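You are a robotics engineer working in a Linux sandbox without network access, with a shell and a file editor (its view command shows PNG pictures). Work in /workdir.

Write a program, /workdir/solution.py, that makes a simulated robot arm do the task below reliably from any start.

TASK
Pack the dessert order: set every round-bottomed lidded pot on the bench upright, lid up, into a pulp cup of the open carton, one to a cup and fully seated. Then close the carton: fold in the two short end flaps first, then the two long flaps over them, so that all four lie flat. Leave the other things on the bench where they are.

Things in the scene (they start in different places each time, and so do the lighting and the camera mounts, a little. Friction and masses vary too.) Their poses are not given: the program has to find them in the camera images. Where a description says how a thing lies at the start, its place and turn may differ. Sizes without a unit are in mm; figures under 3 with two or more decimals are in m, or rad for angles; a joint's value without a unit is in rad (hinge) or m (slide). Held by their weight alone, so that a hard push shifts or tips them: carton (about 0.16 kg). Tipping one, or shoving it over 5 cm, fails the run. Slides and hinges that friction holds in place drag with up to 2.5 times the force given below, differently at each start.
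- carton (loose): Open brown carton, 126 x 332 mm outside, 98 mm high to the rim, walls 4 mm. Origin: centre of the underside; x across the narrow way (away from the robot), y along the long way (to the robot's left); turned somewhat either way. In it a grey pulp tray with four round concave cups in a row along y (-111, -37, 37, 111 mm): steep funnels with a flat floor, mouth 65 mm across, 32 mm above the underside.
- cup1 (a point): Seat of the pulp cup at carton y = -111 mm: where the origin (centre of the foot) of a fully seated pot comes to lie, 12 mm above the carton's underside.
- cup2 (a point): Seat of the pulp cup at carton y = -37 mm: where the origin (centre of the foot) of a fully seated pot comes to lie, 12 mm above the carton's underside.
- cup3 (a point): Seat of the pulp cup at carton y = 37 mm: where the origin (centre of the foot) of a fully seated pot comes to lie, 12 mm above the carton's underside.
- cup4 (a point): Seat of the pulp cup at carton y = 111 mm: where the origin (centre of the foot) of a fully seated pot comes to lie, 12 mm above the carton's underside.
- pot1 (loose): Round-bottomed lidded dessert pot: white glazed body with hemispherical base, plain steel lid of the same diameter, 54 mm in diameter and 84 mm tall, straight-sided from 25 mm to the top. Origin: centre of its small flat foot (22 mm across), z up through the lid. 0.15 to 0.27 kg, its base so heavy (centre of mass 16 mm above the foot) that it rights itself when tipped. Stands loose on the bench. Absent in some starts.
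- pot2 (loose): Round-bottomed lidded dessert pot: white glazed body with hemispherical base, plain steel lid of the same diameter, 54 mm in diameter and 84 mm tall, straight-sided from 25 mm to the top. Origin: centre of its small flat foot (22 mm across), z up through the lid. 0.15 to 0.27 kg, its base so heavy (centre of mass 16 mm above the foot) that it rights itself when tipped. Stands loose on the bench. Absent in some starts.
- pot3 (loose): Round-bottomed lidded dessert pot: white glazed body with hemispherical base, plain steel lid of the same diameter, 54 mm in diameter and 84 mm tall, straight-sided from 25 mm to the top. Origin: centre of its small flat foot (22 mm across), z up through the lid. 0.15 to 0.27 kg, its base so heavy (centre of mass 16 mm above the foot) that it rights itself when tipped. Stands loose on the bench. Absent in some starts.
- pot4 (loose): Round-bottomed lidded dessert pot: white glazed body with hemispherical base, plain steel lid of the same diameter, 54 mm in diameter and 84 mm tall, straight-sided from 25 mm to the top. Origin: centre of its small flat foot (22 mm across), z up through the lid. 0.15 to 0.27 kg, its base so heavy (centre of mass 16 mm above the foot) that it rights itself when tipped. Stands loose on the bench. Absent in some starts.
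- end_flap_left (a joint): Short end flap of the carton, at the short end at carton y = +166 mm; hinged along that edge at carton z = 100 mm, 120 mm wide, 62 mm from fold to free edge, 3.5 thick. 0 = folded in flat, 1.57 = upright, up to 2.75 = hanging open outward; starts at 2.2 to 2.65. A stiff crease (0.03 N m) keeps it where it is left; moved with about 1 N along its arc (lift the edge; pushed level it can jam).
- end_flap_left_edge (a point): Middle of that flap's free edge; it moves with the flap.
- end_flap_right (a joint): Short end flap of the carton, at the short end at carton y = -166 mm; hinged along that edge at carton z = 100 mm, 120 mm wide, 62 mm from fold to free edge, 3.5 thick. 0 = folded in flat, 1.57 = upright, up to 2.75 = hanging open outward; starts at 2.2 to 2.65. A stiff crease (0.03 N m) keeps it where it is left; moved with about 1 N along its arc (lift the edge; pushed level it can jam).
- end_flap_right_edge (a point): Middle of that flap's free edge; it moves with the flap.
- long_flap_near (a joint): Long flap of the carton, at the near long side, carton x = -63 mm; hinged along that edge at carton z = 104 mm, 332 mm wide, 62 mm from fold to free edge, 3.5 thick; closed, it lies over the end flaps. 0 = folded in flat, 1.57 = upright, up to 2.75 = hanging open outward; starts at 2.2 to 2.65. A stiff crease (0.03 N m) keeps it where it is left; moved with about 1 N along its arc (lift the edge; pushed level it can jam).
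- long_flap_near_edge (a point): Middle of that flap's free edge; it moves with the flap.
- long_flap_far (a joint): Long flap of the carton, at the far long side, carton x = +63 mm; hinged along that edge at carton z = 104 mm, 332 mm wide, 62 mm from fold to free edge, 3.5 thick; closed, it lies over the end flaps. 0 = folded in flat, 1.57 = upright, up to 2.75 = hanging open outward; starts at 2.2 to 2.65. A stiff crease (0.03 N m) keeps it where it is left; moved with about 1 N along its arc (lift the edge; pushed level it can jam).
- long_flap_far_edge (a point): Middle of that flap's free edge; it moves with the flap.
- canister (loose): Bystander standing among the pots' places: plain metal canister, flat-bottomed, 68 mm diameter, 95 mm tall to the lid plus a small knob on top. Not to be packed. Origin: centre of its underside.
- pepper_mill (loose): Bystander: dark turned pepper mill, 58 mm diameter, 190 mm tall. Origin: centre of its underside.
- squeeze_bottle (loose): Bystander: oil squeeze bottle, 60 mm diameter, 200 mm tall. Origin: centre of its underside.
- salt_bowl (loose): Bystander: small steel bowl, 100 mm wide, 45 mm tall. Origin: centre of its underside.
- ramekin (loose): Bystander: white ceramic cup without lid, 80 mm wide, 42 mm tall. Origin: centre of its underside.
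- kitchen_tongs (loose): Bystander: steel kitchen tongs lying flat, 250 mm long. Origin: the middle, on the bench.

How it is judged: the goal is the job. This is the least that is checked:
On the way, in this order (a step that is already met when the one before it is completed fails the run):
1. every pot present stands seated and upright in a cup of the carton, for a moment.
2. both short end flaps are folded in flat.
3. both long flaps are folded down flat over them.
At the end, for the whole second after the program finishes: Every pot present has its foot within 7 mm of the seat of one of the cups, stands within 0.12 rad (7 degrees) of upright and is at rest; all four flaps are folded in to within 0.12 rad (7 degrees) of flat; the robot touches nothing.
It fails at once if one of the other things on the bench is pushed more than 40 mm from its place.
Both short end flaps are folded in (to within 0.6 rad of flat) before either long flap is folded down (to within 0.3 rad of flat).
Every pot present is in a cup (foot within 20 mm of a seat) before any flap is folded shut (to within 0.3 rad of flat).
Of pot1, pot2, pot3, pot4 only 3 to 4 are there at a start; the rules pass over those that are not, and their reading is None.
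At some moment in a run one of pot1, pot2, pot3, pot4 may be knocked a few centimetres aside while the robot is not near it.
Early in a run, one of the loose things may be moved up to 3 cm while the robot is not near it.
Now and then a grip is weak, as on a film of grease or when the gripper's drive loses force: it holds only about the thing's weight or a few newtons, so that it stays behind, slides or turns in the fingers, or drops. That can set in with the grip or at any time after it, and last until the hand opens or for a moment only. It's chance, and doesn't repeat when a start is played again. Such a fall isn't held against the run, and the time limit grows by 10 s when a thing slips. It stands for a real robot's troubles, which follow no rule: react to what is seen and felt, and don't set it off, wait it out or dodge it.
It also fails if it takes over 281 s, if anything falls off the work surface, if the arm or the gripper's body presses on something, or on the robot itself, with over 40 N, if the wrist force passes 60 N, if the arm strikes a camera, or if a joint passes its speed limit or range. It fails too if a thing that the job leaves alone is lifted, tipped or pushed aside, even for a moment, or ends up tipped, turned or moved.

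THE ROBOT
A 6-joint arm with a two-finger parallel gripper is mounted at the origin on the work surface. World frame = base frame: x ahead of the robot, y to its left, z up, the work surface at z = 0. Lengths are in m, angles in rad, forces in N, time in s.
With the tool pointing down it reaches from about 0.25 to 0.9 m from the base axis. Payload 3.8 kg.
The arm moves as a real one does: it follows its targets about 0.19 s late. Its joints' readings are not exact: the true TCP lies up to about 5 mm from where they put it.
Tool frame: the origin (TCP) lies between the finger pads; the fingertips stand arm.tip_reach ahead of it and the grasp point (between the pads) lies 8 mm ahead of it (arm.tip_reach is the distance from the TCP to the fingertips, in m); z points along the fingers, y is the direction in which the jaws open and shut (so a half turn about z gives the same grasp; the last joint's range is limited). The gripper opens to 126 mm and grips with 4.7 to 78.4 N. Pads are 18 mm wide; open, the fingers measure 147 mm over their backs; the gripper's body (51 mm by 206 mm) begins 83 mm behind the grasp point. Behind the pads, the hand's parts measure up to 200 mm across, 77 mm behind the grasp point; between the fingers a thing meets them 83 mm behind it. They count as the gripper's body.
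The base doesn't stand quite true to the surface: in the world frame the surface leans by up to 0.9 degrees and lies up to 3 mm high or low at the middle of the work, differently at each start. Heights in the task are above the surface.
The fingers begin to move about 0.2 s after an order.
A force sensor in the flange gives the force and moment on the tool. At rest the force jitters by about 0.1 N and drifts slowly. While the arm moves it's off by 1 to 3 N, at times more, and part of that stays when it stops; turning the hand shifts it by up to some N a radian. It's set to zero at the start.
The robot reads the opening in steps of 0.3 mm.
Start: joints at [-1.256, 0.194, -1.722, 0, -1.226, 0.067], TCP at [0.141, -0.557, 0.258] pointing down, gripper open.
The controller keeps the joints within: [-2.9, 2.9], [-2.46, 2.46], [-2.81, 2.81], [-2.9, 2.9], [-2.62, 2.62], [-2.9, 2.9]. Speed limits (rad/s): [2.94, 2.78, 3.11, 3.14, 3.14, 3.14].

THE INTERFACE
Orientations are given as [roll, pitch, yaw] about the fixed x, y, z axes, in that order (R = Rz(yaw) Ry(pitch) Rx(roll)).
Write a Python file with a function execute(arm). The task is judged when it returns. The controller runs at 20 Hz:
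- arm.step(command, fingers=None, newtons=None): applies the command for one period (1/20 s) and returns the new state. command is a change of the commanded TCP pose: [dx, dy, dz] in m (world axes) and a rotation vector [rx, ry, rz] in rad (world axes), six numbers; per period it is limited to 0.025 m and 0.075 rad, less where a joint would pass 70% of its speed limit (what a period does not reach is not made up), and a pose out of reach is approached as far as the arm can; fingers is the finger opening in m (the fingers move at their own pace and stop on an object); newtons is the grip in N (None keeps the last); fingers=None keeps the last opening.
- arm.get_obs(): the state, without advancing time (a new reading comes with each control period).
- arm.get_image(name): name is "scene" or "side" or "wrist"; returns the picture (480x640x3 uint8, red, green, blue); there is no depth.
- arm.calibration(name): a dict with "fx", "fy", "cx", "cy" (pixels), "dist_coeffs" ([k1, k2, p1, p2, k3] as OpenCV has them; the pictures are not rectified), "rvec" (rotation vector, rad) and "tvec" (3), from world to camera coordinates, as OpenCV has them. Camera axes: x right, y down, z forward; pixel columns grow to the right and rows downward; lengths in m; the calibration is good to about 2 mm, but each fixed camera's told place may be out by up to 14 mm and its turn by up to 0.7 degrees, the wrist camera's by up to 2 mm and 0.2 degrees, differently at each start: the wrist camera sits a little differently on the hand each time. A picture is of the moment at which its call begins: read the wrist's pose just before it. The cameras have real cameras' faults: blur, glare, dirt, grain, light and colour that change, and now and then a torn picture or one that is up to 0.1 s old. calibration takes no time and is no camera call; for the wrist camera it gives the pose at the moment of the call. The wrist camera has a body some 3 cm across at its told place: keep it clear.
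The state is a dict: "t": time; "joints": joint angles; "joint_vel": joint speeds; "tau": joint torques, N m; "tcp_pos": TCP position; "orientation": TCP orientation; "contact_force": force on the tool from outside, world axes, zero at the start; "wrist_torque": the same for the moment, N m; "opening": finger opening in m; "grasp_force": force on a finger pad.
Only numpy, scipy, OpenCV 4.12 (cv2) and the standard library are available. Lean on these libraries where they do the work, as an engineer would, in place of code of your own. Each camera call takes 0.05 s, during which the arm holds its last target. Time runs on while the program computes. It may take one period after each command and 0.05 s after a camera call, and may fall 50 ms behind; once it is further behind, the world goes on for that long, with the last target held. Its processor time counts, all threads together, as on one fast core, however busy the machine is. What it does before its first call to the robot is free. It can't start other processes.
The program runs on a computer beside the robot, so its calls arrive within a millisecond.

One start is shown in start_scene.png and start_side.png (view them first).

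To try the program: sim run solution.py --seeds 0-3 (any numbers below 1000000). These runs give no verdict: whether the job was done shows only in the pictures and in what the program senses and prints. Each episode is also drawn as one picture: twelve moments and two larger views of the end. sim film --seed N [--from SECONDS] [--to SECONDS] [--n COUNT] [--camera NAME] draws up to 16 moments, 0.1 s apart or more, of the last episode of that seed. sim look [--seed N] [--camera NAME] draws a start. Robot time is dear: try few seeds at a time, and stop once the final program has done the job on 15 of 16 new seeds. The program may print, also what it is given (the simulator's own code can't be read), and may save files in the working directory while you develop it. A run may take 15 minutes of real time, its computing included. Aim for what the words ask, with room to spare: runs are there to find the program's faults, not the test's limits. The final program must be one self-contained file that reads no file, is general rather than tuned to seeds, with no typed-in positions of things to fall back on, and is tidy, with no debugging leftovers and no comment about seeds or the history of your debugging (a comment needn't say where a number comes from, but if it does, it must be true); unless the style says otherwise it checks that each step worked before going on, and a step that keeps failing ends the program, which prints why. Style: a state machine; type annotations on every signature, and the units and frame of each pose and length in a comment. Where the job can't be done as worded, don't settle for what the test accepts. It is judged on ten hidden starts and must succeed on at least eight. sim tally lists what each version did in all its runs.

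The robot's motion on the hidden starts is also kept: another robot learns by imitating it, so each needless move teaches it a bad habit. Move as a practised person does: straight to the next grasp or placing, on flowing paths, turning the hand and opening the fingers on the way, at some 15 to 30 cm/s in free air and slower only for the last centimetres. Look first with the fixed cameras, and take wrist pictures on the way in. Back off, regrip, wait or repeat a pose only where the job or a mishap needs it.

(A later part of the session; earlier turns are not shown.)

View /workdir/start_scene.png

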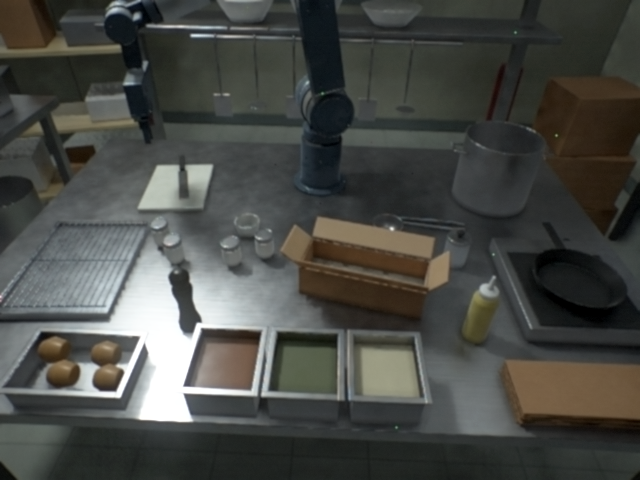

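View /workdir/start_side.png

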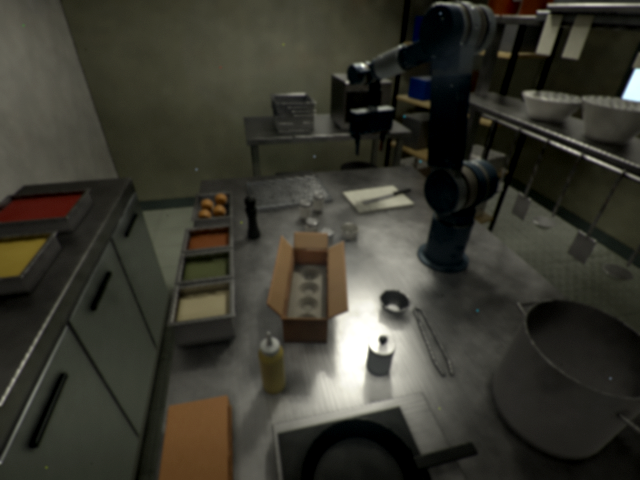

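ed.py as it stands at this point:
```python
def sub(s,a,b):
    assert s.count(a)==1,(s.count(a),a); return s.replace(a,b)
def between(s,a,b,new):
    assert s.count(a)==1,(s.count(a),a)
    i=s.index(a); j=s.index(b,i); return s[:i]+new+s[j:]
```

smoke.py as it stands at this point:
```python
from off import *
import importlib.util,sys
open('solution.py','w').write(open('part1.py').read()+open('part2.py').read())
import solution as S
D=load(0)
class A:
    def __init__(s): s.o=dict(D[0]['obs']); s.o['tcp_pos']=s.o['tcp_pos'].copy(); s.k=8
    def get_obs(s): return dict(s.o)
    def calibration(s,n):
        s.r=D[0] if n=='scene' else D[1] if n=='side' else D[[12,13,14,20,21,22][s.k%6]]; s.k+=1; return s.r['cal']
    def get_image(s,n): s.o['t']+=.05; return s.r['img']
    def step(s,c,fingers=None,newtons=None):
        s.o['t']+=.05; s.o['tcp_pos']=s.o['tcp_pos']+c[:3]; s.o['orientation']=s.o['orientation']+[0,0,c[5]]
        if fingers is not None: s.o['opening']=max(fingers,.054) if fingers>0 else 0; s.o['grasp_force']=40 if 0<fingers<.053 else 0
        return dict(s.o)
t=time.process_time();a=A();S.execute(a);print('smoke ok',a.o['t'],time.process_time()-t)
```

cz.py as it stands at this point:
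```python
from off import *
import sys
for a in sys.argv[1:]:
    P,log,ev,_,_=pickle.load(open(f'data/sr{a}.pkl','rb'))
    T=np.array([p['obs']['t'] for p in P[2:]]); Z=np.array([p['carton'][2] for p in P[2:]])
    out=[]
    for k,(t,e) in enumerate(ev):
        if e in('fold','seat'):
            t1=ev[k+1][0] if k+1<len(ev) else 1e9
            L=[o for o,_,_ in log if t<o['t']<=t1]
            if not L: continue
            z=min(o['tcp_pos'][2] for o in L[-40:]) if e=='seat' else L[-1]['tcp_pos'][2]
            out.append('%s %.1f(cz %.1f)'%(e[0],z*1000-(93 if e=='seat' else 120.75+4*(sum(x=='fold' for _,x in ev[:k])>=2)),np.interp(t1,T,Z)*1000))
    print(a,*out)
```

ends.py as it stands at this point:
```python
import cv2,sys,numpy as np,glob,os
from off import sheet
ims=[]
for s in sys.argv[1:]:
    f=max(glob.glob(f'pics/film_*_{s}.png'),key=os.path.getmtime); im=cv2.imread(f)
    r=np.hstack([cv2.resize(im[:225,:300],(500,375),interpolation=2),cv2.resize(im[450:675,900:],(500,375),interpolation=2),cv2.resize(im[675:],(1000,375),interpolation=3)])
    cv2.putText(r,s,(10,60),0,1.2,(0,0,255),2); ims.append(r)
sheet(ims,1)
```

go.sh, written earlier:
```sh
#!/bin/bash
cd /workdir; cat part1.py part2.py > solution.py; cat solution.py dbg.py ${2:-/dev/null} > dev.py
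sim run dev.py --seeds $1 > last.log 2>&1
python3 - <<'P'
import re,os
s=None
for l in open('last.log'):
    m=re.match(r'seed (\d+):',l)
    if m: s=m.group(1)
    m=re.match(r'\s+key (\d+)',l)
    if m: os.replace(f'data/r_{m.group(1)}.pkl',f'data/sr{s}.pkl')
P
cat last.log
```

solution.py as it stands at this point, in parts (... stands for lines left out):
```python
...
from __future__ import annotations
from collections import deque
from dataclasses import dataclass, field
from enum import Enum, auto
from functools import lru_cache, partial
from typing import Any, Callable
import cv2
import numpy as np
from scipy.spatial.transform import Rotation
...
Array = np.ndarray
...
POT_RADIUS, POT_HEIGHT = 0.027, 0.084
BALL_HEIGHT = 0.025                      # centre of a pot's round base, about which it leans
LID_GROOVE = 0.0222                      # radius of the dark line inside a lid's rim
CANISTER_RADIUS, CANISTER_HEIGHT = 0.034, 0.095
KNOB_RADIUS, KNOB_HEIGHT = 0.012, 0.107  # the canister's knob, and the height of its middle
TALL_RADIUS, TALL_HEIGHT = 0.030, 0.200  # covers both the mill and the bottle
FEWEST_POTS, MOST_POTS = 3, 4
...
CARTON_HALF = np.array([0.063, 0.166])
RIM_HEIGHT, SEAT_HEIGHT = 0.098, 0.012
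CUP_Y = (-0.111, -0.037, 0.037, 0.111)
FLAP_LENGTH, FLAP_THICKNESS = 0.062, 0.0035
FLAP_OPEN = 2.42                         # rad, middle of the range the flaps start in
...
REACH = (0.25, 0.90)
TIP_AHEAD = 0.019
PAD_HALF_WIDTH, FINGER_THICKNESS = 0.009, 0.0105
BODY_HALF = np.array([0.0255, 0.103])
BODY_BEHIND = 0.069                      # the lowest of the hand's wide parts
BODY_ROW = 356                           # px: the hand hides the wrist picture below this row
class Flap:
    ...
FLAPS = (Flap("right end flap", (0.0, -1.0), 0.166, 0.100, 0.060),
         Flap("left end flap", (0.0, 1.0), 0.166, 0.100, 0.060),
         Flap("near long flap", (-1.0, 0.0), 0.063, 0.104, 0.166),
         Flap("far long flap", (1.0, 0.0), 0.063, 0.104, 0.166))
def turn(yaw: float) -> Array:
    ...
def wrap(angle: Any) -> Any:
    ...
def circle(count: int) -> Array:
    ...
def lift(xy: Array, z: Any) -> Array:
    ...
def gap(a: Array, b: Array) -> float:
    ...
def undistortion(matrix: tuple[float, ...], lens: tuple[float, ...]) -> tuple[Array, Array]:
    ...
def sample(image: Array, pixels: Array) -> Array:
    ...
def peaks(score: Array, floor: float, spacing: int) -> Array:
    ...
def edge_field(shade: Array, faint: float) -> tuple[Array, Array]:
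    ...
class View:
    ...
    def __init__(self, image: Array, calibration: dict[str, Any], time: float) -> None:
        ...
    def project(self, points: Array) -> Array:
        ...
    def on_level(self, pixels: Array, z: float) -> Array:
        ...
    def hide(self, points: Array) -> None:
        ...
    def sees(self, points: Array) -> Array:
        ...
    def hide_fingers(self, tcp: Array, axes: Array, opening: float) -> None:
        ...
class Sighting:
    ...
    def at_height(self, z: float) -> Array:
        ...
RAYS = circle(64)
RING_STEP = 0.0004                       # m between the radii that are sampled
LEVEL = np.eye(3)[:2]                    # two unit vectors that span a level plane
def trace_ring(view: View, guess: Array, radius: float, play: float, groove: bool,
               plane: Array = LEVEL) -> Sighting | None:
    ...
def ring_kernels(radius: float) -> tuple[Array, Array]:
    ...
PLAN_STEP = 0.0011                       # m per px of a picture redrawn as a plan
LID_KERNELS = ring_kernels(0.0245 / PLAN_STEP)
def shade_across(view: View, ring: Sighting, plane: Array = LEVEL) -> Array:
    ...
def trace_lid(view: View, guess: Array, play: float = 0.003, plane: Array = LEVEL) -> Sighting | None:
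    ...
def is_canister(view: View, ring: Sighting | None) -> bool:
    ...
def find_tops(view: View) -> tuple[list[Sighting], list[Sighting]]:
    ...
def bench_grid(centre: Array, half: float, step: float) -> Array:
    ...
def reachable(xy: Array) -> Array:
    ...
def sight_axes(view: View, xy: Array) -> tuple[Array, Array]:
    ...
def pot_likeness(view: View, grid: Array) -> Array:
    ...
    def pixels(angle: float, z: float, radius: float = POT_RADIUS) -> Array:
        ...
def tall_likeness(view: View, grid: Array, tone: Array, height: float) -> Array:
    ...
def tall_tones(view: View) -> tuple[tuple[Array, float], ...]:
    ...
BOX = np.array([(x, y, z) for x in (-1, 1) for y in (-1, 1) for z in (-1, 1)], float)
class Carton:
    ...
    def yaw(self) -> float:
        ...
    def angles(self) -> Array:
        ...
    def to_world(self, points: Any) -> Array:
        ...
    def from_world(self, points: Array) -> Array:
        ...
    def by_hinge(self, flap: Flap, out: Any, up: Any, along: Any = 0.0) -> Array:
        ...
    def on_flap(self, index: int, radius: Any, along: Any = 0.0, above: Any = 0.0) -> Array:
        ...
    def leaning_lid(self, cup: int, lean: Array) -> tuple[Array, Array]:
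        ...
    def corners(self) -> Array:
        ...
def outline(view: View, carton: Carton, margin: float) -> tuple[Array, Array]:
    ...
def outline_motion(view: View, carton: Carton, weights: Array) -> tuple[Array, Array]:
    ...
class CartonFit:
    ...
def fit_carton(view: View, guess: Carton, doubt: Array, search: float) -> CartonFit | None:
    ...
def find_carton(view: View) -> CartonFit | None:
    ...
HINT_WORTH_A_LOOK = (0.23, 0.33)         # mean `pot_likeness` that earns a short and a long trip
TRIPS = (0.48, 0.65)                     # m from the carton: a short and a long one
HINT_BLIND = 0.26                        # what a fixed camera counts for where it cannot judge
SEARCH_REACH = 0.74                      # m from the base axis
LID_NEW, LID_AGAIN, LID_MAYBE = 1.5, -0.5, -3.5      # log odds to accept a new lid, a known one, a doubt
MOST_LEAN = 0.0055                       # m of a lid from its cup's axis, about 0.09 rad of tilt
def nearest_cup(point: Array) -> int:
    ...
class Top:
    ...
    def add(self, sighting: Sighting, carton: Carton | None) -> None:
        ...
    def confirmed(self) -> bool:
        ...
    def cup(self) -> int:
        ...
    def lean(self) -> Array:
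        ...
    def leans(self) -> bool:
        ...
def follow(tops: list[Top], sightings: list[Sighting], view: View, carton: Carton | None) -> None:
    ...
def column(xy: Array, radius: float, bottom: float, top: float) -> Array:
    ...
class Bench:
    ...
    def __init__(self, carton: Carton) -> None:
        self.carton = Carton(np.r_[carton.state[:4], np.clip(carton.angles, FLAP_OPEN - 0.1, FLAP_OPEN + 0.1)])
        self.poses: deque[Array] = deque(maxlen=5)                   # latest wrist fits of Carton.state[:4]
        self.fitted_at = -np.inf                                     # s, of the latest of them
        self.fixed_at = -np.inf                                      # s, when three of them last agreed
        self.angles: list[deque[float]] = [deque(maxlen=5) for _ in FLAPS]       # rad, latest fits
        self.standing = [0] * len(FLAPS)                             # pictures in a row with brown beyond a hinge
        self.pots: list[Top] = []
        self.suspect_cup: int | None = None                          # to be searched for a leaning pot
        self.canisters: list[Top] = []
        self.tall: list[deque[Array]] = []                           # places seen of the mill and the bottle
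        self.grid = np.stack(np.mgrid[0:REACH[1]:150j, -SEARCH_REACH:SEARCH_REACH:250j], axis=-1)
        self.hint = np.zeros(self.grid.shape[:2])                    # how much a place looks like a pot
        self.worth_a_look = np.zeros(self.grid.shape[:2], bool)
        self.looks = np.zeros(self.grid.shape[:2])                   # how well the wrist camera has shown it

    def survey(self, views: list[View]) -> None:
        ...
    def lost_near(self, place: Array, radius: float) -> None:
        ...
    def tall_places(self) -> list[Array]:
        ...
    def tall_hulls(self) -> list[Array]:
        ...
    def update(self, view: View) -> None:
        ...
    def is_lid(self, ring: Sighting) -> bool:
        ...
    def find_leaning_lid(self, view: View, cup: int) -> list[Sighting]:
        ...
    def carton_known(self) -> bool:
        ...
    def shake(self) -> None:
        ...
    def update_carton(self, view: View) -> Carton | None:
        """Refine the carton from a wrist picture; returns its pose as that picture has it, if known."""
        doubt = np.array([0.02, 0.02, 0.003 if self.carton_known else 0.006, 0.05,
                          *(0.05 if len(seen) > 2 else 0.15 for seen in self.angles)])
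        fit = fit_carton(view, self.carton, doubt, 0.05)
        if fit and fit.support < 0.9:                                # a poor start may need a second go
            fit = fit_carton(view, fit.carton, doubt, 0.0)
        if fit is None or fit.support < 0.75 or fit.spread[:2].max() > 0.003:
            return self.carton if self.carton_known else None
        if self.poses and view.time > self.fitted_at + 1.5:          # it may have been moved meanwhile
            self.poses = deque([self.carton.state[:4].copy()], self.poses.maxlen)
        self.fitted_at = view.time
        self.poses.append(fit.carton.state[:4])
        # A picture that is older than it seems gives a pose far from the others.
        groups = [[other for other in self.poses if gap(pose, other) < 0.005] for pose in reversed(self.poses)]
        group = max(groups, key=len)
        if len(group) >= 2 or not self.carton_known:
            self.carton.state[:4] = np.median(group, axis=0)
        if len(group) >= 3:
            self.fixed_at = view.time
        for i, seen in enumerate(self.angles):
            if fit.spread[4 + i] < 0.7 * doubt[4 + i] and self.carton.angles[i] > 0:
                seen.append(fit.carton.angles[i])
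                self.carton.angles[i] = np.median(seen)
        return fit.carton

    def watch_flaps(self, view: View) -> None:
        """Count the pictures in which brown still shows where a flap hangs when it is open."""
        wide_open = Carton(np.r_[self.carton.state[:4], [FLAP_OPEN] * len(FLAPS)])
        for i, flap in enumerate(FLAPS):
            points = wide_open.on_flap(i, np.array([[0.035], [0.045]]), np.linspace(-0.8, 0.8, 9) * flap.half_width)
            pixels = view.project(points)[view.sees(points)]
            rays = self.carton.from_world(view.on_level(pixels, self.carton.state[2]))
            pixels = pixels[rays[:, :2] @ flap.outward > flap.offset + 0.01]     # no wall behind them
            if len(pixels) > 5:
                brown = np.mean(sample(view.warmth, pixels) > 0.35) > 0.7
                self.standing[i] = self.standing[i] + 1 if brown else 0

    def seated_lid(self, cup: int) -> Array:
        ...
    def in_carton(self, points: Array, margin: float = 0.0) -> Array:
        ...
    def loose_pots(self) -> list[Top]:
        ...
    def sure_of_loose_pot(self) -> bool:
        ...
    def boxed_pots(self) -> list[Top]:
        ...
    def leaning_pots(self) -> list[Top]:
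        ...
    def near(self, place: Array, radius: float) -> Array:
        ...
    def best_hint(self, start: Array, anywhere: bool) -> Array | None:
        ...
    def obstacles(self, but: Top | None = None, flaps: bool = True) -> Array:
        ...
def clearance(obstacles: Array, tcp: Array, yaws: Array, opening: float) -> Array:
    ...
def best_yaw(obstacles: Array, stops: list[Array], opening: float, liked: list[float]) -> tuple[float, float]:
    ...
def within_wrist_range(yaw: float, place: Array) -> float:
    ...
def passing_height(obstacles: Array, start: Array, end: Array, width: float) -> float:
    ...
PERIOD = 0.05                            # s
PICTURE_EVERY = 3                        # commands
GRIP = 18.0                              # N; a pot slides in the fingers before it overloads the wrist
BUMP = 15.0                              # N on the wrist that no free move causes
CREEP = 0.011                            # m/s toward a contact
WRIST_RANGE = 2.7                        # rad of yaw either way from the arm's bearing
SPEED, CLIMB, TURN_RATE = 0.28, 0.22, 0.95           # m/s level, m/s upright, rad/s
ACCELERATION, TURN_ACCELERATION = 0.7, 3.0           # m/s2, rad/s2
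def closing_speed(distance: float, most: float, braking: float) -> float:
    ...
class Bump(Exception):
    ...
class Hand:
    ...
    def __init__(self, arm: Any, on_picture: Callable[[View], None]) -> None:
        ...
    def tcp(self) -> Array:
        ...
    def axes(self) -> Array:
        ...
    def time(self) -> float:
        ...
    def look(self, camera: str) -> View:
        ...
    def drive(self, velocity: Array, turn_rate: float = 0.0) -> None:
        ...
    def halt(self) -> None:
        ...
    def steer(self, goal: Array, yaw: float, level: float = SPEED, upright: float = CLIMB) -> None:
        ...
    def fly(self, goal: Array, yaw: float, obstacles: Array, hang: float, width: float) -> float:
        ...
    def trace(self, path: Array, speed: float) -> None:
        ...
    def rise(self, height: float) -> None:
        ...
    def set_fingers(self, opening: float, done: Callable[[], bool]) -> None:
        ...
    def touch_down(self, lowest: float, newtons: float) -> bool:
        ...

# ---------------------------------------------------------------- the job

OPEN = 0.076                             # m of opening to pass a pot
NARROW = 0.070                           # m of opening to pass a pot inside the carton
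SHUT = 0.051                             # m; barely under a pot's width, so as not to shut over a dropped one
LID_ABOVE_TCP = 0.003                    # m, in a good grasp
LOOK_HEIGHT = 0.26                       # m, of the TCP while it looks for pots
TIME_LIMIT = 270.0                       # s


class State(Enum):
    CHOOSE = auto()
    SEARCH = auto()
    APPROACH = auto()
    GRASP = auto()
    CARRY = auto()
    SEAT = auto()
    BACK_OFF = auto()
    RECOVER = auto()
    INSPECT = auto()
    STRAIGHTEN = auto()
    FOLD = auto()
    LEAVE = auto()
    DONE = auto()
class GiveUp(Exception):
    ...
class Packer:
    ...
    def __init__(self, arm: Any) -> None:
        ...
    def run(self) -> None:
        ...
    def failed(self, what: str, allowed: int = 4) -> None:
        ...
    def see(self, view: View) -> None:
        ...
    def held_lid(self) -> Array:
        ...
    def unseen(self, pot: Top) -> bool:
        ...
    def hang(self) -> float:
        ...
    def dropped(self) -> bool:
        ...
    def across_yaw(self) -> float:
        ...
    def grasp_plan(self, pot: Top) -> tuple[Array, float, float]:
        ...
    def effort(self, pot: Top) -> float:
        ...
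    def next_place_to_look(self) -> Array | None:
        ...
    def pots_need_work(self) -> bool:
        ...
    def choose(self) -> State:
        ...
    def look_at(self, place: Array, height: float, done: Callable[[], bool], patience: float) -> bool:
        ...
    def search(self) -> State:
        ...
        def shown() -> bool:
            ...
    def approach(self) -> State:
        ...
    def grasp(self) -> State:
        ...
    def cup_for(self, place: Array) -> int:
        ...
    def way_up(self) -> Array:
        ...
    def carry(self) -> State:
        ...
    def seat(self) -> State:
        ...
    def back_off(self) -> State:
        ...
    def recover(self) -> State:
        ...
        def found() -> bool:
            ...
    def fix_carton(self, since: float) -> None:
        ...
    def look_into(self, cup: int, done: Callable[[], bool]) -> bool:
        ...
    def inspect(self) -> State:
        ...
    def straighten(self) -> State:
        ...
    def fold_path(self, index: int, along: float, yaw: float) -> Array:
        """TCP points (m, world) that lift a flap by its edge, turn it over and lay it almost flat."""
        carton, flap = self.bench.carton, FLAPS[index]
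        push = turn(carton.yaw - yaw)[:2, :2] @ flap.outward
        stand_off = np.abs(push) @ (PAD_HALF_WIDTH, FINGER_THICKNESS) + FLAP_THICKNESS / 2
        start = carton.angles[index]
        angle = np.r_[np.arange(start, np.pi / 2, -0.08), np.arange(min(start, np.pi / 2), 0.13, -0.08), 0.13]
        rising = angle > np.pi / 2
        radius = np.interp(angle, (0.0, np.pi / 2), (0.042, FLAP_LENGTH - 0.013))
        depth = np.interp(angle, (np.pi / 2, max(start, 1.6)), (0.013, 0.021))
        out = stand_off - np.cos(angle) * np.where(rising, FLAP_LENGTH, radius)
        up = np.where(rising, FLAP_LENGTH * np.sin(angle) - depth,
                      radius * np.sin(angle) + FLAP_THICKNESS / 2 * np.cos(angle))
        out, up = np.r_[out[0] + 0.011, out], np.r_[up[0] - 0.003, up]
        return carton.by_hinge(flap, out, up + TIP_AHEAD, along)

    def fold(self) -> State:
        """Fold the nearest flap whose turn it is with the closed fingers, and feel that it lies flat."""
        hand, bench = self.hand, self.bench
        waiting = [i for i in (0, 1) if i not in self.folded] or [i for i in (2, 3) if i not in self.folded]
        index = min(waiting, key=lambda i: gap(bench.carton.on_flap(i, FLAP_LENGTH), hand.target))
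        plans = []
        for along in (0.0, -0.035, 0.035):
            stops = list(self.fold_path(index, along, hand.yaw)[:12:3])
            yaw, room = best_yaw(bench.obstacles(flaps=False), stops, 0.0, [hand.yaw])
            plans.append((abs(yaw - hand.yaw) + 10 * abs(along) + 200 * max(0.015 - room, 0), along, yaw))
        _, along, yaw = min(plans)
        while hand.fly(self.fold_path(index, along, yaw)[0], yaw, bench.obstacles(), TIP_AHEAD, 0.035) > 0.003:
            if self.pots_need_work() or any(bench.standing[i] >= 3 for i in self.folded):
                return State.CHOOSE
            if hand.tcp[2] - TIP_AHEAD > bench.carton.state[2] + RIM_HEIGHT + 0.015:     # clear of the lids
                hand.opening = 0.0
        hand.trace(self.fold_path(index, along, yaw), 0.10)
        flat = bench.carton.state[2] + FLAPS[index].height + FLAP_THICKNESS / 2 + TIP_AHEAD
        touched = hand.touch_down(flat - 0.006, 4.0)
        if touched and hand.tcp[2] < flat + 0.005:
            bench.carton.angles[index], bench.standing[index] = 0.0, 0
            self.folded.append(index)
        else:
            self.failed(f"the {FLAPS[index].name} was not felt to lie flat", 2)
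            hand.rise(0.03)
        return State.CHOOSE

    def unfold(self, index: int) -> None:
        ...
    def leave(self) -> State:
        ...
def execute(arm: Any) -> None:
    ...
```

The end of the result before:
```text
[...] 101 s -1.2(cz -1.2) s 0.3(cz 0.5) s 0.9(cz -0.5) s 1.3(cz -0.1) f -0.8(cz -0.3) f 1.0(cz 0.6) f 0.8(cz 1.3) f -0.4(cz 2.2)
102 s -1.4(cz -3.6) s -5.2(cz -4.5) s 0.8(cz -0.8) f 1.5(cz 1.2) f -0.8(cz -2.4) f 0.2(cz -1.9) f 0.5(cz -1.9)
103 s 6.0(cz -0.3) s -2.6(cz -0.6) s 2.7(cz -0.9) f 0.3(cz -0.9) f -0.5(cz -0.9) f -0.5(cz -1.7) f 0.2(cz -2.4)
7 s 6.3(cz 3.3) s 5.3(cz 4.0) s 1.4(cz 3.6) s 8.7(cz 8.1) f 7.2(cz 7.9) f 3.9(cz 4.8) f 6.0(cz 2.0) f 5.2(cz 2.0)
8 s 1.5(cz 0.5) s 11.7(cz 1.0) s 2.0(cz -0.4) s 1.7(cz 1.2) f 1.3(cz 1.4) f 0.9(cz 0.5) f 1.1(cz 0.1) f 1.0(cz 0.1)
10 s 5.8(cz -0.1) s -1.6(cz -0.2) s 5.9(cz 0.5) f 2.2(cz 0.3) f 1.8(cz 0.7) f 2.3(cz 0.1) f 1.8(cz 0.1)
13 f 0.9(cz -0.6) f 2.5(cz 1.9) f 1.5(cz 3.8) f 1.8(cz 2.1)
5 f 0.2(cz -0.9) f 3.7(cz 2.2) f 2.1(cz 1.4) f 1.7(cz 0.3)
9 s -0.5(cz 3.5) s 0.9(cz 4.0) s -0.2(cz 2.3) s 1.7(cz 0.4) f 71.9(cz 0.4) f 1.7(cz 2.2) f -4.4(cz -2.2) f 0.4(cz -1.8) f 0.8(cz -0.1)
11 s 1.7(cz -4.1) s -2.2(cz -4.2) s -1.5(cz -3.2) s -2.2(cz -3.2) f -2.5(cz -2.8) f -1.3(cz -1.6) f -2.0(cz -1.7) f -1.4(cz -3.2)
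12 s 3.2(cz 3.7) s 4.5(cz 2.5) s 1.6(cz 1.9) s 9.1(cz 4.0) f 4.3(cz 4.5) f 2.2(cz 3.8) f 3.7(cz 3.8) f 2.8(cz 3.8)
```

```bash
cd /workdir && cat > p.py <<'E'
from ed import *
s=open('part2.py').read()
s=sub(s,"""        self.angles: list[deque""","""        self.felt: list[float] = []                                  # m, the carton's z as felt on shut flaps
        self.angles: list[deque""")
s=sub(s,"""            self.carton.state[:4] = np.median(group, axis=0)
""","""            self.carton.state[:4] = np.median(group, axis=0)
            if self.felt:                                            # touch gives the height better
                self.carton.state[2] = np.mean(self.felt)
""")
s=sub(s,"    def watch_flaps(","""    def flap_shut(self, index: int, z: float) -> None:
        \"\"\"Take in that a flap lies flat, at a height that puts the carton's origin at `z` (m, world).\"\"\"
        self.felt.append(z)
        self.carton.state[2] = np.mean(self.felt)
        self.carton.angles[index], self.standing[index] = 0.0, 0

    def watch_flaps(""")
s=between(s,"        flat = bench.carton.state[2] + FLAPS","            self.folded.append(index)","""        above_origin = FLAPS[index].height + FLAP_THICKNESS / 2 + TIP_AHEAD      # of the TCP on a flat flap
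        flat = bench.carton.state[2] + above_origin
        if hand.touch_down(flat - HEIGHT_DOUBT, 4.0) and hand.tcp[2] < flat + HEIGHT_DOUBT:
            bench.flap_shut(index, hand.tcp[2] - above_origin)
""")
s=sub(s,"np.arange(min(start, np.pi / 2), 0.13, -0.08), 0.13]","np.arange(min(start, np.pi / 2), 0.16, -0.08), 0.16]")
s=sub(s,"LOOK_HEIGHT = 0.26 ","HEIGHT_DOUBT = 0.007                     # m by which a flat flap may lie higher or lower than expected\nLOOK_HEIGHT = 0.26 ")
open('part2.py','w').write(s)
E
python3 p.py && python3 smoke.py > sm.log && awk 'length>120{print FILENAME": "FNR}' solution.py; tail -1 sm.log; ./go.sh 201,204,205,206 | grep -v "printed:\|key\|seat  " | cut -c1-170; python3 cz.py 201 204 205 206;  python3 ends.py 201 204 205 206
```

View /workdir/ma.png

```text
smoke ok 42.49999999999972 8.498087211000001
seed 201: ran (61.43 s, 1.02 s of it while the program computed)
  peaks (forces smoothed over 0.04 s; joint_speed as a share of its limit): {'wrist_N': 20.47, 'joint_speed': 0.36}
      1.9 search   [ 0.333 -0.425  0.304] -1.32 
      3.7 approach [ 0.329 -0.33   0.086] -1.53 pot [ 0.3284 -0.3303  0.0767] n=9 cartonframe [-0.2108 -0.3896] room 22
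      7.8 carry    [0.591 0.06  0.106] -1.53 cup 2 held [ 0.6  0.3 -0.7] C [ 0.585  0.023 -0.006 -0.141  2.34   2.42   2.506  2.417]
     11.2 approach [ 0.537 -0.292  0.082] -1.60 pot [ 0.5365 -0.2933  0.08  ] n=9 cartonframe [-0.005  -0.3199] room 57
    12.1 s: the pot slipped out of the fingers
     12.1 carry    [ 0.533 -0.29   0.106] -1.60 cup 1 held [ 0.1  0.3 -3. ] C [ 0.583  0.023 -0.006 -0.13   2.323  2.42   2.506  2.39 ]
     12.9 recover  [ 0.534 -0.292  0.172] -1.60 c2[-3.3  0.2]z101n5 C[ 0.583  0.023 -0.006 -0.13 ]
     13.8 approach [ 0.529 -0.292  0.086] -1.65 pot [ 0.5289 -0.2914  0.0794] n=8 cartonframe [-0.0128 -0.319 ] room 55
     17.4 carry    [ 0.577 -0.015  0.105] -1.65 cup 1 held [ 0.3  0.2 -0.5] C [ 0.582  0.022 -0.005 -0.132  2.32   2.42   2.506  2.38 ]
     21.2 approach [ 0.416 -0.371  0.083] -1.68 pot [ 0.4157 -0.371   0.0777] n=9 cartonframe [-0.1135 -0.4117] room 51
    22.0 s: the pot slipped out of the fingers
     22.0 carry    [ 0.411 -0.367  0.098] -1.68 cup 0 held [0.2 0.1 1.5] C [ 0.582  0.022 -0.005 -0.132  2.316  2.42   2.503  2.38 ]
     22.7 recover  [ 0.412 -0.369  0.161] -1.68 c2[-3.3  0.2]z100n5 c1[-0.3  1.1]z98n5 C[ 0.582  0.022 -0.005 -0.132]
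     23.6 approach [ 0.409 -0.368  0.085] -1.68 pot [ 0.4083 -0.3673  0.0776] n=8 cartonframe [-0.1213 -0.4091] room 60
     27.3 carry    [ 0.568 -0.088  0.111] -1.68 cup 0 held [ 0.   0.2 -0.4] C [ 0.582  0.022 -0.004 -0.131  2.322  2.42   2.504  2.392]
     31.3 search   [0.371 0.248 0.269] -1.68 
     32.3 search   [0.482 0.385 0.298] -1.68 
     34.5 approach [0.535 0.381 0.092] -0.38 pot [0.5355 0.381  0.0839] n=9 cartonframe [-0.09    0.3488] room 19
     37.9 carry    [0.596 0.135 0.113] -1.41 cup 3 held [ 0.3  0.5 -0.3] C [ 0.58   0.025 -0.002 -0.133  2.321  2.458  2.48   2.319]
     39.9 inspect  [0.595 0.134 0.173] -1.41 c2[ 1.4 -3.1]z97n9 c1[-0.9  0.9]z93n9 c0[-0.2  1.2]z94n9 c3[ 0.5 -2. ]z97n4 C[ 0.58   0.025 -0.002 -0.133]
     59.7 leave    [0.549 0.027 0.253] -1.41 c2[ 1.9 -1.4]z95n9 c1[-0.4 -0.9]z93n9 c0[-0.4  0.6]z92n9 c3[-0.1  0.6]z95n9 C[ 0.583  0.024  0.    -0.133] standing [0, 0, 0,
    DONE 59.7083 touch 15.9 12.0 10.0 8.8 8.1 4.2 7.3 6.6
seed 204: ran (46.83 s, 0.93 s of it while the program computed)
  peaks (forces smoothed over 0.04 s; joint_speed as a share of its limit): {'wrist_N': 24.59, 'joint_speed': 0.41}
      2.4 search   [ 0.459 -0.445  0.304] -1.32 
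      3.8 approach [ 0.526 -0.418  0.092] -1.62 pot [ 0.5236 -0.419   0.0833] n=9 cartonframe [ 0.1294 -0.463 ] room 39
      7.7 carry    [0.54  0.031 0.117] -1.62 cup 1 held [ 1.1 -1.2  0.3] C [ 0.552  0.066  0.002 -0.314  2.33   2.513  2.544  2.35 ]
     11.8 approach [ 0.486 -0.333  0.094] -1.20 pot [ 0.4847 -0.3333  0.0844] n=9 cartonframe [ 0.0589 -0.4017] room 21
     15.6 carry    [ 0.517 -0.04   0.111] -1.58 cup 0 held [ 0.6 -1.2 -2.1] C [ 0.553  0.065  0.002 -0.315  2.324  2.513  2.544  2.34 ]
     19.2 search   [0.475 0.323 0.291] -1.58 
     20.5 approach [0.465 0.369 0.097] -1.73 pot [0.4644 0.369  0.0899] n=8 cartonframe [-0.1774  0.2602] room 26
     23.9 carry    [0.586 0.173 0.114] -1.73 cup 3 held [ 0.1 -1.2  1.1] C [ 0.552  0.068  0.002 -0.32   2.319  2.463  2.59   2.345]
     25.6 inspect  [0.587 0.171 0.177] -1.73 c1[0.8 0.4]z96n9 c0[0.3 0.5]z99n7 c3[ 1.2 -6.2]z98n4 C[ 0.552  0.068  0.002 -0.32 ]
     45.3 leave    [0.52  0.079 0.256] -1.73 c1[ 4.9 -0.8]z94n9 c0[0.4 1. ]z97n9 c3[-0.3  0.8]z94n9 C[ 0.552  0.07   0.004 -0.324] standing [0, 0, 0, 0]
    DONE 45.3417 touch 7.0 9.8 11.3 9.0 5.0 7.1 6.9
seed 205: ran (54.4 s, 0.9 s of it while the program computed)
  peaks (forces smoothed over 0.04 s; joint_speed as a share of its limit): {'wrist_N': 22.14, 'joint_speed': 0.48}
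      1.9 search   [ 0.342 -0.441  0.305] -1.32 
      3.5 approach [ 0.533 -0.364  0.09 ] -1.69 pot [ 0.5311 -0.3645  0.083 ] n=9 cartonframe [ 0.2092 -0.3886] room 39
    4.5 s: the pot slipped out of the fingers
      4.5 carry    [ 0.528 -0.363  0.114] -1.69 cup 1 held [ 1.4 -1.4  2.2] C [ 0.552  0.076 -0.    -0.541  2.42   2.32   2.52   2.32 ]
      5.1 recover  [ 0.529 -0.364  0.177] -1.69  C[ 0.552  0.076 -0.    -0.541]
      6.1 approach [ 0.526 -0.364  0.093] -1.90 pot [ 0.5257 -0.3637  0.0834] n=8 cartonframe [ 0.2042 -0.3907] room 33
     10.5 carry    [0.528 0.033 0.12 ] -1.90 cup 1 held [ 0.  -1.9  0.3] C [ 0.548  0.065  0.004 -0.534  2.625  2.32   2.353  2.268]
     14.9 approach [ 0.407 -0.27   0.091] -1.98 pot [ 0.4068 -0.2703  0.0827] n=9 cartonframe [ 0.0493 -0.3598] room 96
     18.7 carry    [0.572 0.09  0.121] -1.98 cup 2 held [ 0.2 -1.9  4.7] C [ 0.555  0.057  0.004 -0.509  2.633  2.32   2.349  2.279]
     23.6 approach [ 0.657 -0.265  0.095] -1.18 pot [ 0.6565 -0.2651  0.0834] n=9 cartonframe [ 0.245  -0.2314] room 19
     27.6 carry    [ 0.5   -0.041  0.115] -1.78 cup 0 held [ 0.4 -1.7 -1.1] C [ 0.556  0.055  0.002 -0.517  2.634  2.32   2.352  2.275]
     31.8 search   [0.316 0.267 0.267] -1.78 
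     52.9 leave    [0.524 0.071 0.255] -1.78 c1[2.9 0.6]z96n9 c2[-0.3 -1.7]z95n9 c0[2.3 0.4]z91n9 C[ 0.554  0.056  0.002 -0.504] standing [0, 0, 0, 0]
    DONE 52.8667 touch 3.8 5.9 5.9 6.0 5.3 7.2 6.7
seed 206: ran (46.38 s, 1.02 s of it while the program computed)
  peaks (forces smoothed over 0.04 s; joint_speed as a share of its limit): {'wrist_N': 22.76, 'joint_speed': 0.31}
      2.2 search   [ 0.285 -0.324  0.295] -1.32 
      3.6 approach [ 0.339 -0.279  0.089] -1.73 pot [ 0.3375 -0.2796  0.0779] n=9 cartonframe [-0.0644 -0.3143] room 60
      7.2 carry    [ 0.546 -0.062  0.107] -1.82 cup 1 held [ 2.2  0.3 -3. ] C [ 0.564 -0.031 -0.004 -0.539  2.23   2.32   2.459  2.493]
     10.8 approach [ 0.54  -0.352  0.088] -1.97 pot [ 0.5395 -0.3521  0.0828] n=9 cartonframe [ 0.1437 -0.289 ] room 20
     14.2 carry    [ 0.509 -0.126  0.107] -1.97 cup 0 held [ 1.   0.3 -2. ] C [ 0.564 -0.032 -0.003 -0.537  2.234  2.32   2.459  2.452]
     18.2 search   [0.519 0.294 0.275] -1.97 
     19.6 approach [0.53  0.316 0.089] -2.06 pot [0.5302 0.3148 0.0822] n=9 cartonframe [-0.2028  0.2805] room 54
     23.2 carry    [0.622 0.067 0.109] -2.06 cup 3 held [ 1.6  0.3 -1.6] C [ 0.564 -0.029 -0.001 -0.538  2.23   2.541  2.457  2.452]
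     25.1 inspect  [0.621 0.066 0.184] -2.06 c1[-2.1  0.9]z95n9 c0[-0.   1.2]z95n8 c3[ 0.8 -1.4]z98n4 C[ 0.564 -0.029 -0.001 -0.538]
     44.8 leave    [ 0.538 -0.013  0.253] -2.06 c1[-1.3 -1. ]z93n9 c0[-0.6  0.9]z94n9 c3[-0.3  0.4]z97n9 C[ 0.566 -0.029  0.    -0.537] standing [0, 0, 0, 0]
    DONE 44.775 touch 11.9 9.3 11.2 8.8 5.5 7.5 6.5
seed 201 drawn, picture: /workdir/pics/film_46_201.png
seed 204 drawn, picture: /workdir/pics/film_46_204.png
seed 205 drawn, picture: /workdir/pics/film_46_205.png
seed 206 drawn, picture: /workdir/pics/film_46_206.png
4 run
201 s 3.4(cz -5.9) s 0.4(cz -4.6) s -0.6(cz -4.2) s 1.2(cz -1.6) f 1.4(cz 1.4) f -1.4(cz 0.1) f 0.3(cz 0.1) f -0.2(cz 0.0)
204 s 3.9(cz 2.0) s 3.3(cz 1.7) s 7.6(cz 1.5) f 5.1(cz 5.0) f 3.0(cz 4.1) f 4.2(cz 4.1) f 4.0(cz 4.1)
205 s 2.6(cz 4.2) s 8.0(cz 4.0) s 1.6(cz 2.4) f 3.1(cz 3.2) f 1.4(cz 2.3) f 2.5(cz 2.4) f 2.1(cz 2.3)
206 s -1.2(cz -3.9) s -1.7(cz -1.9) s 2.2(cz -1.0) f 1.0(cz 0.9) f -0.5(cz 0.3) f 0.8(cz 0.4) f -0.1(cz 0.3)
```

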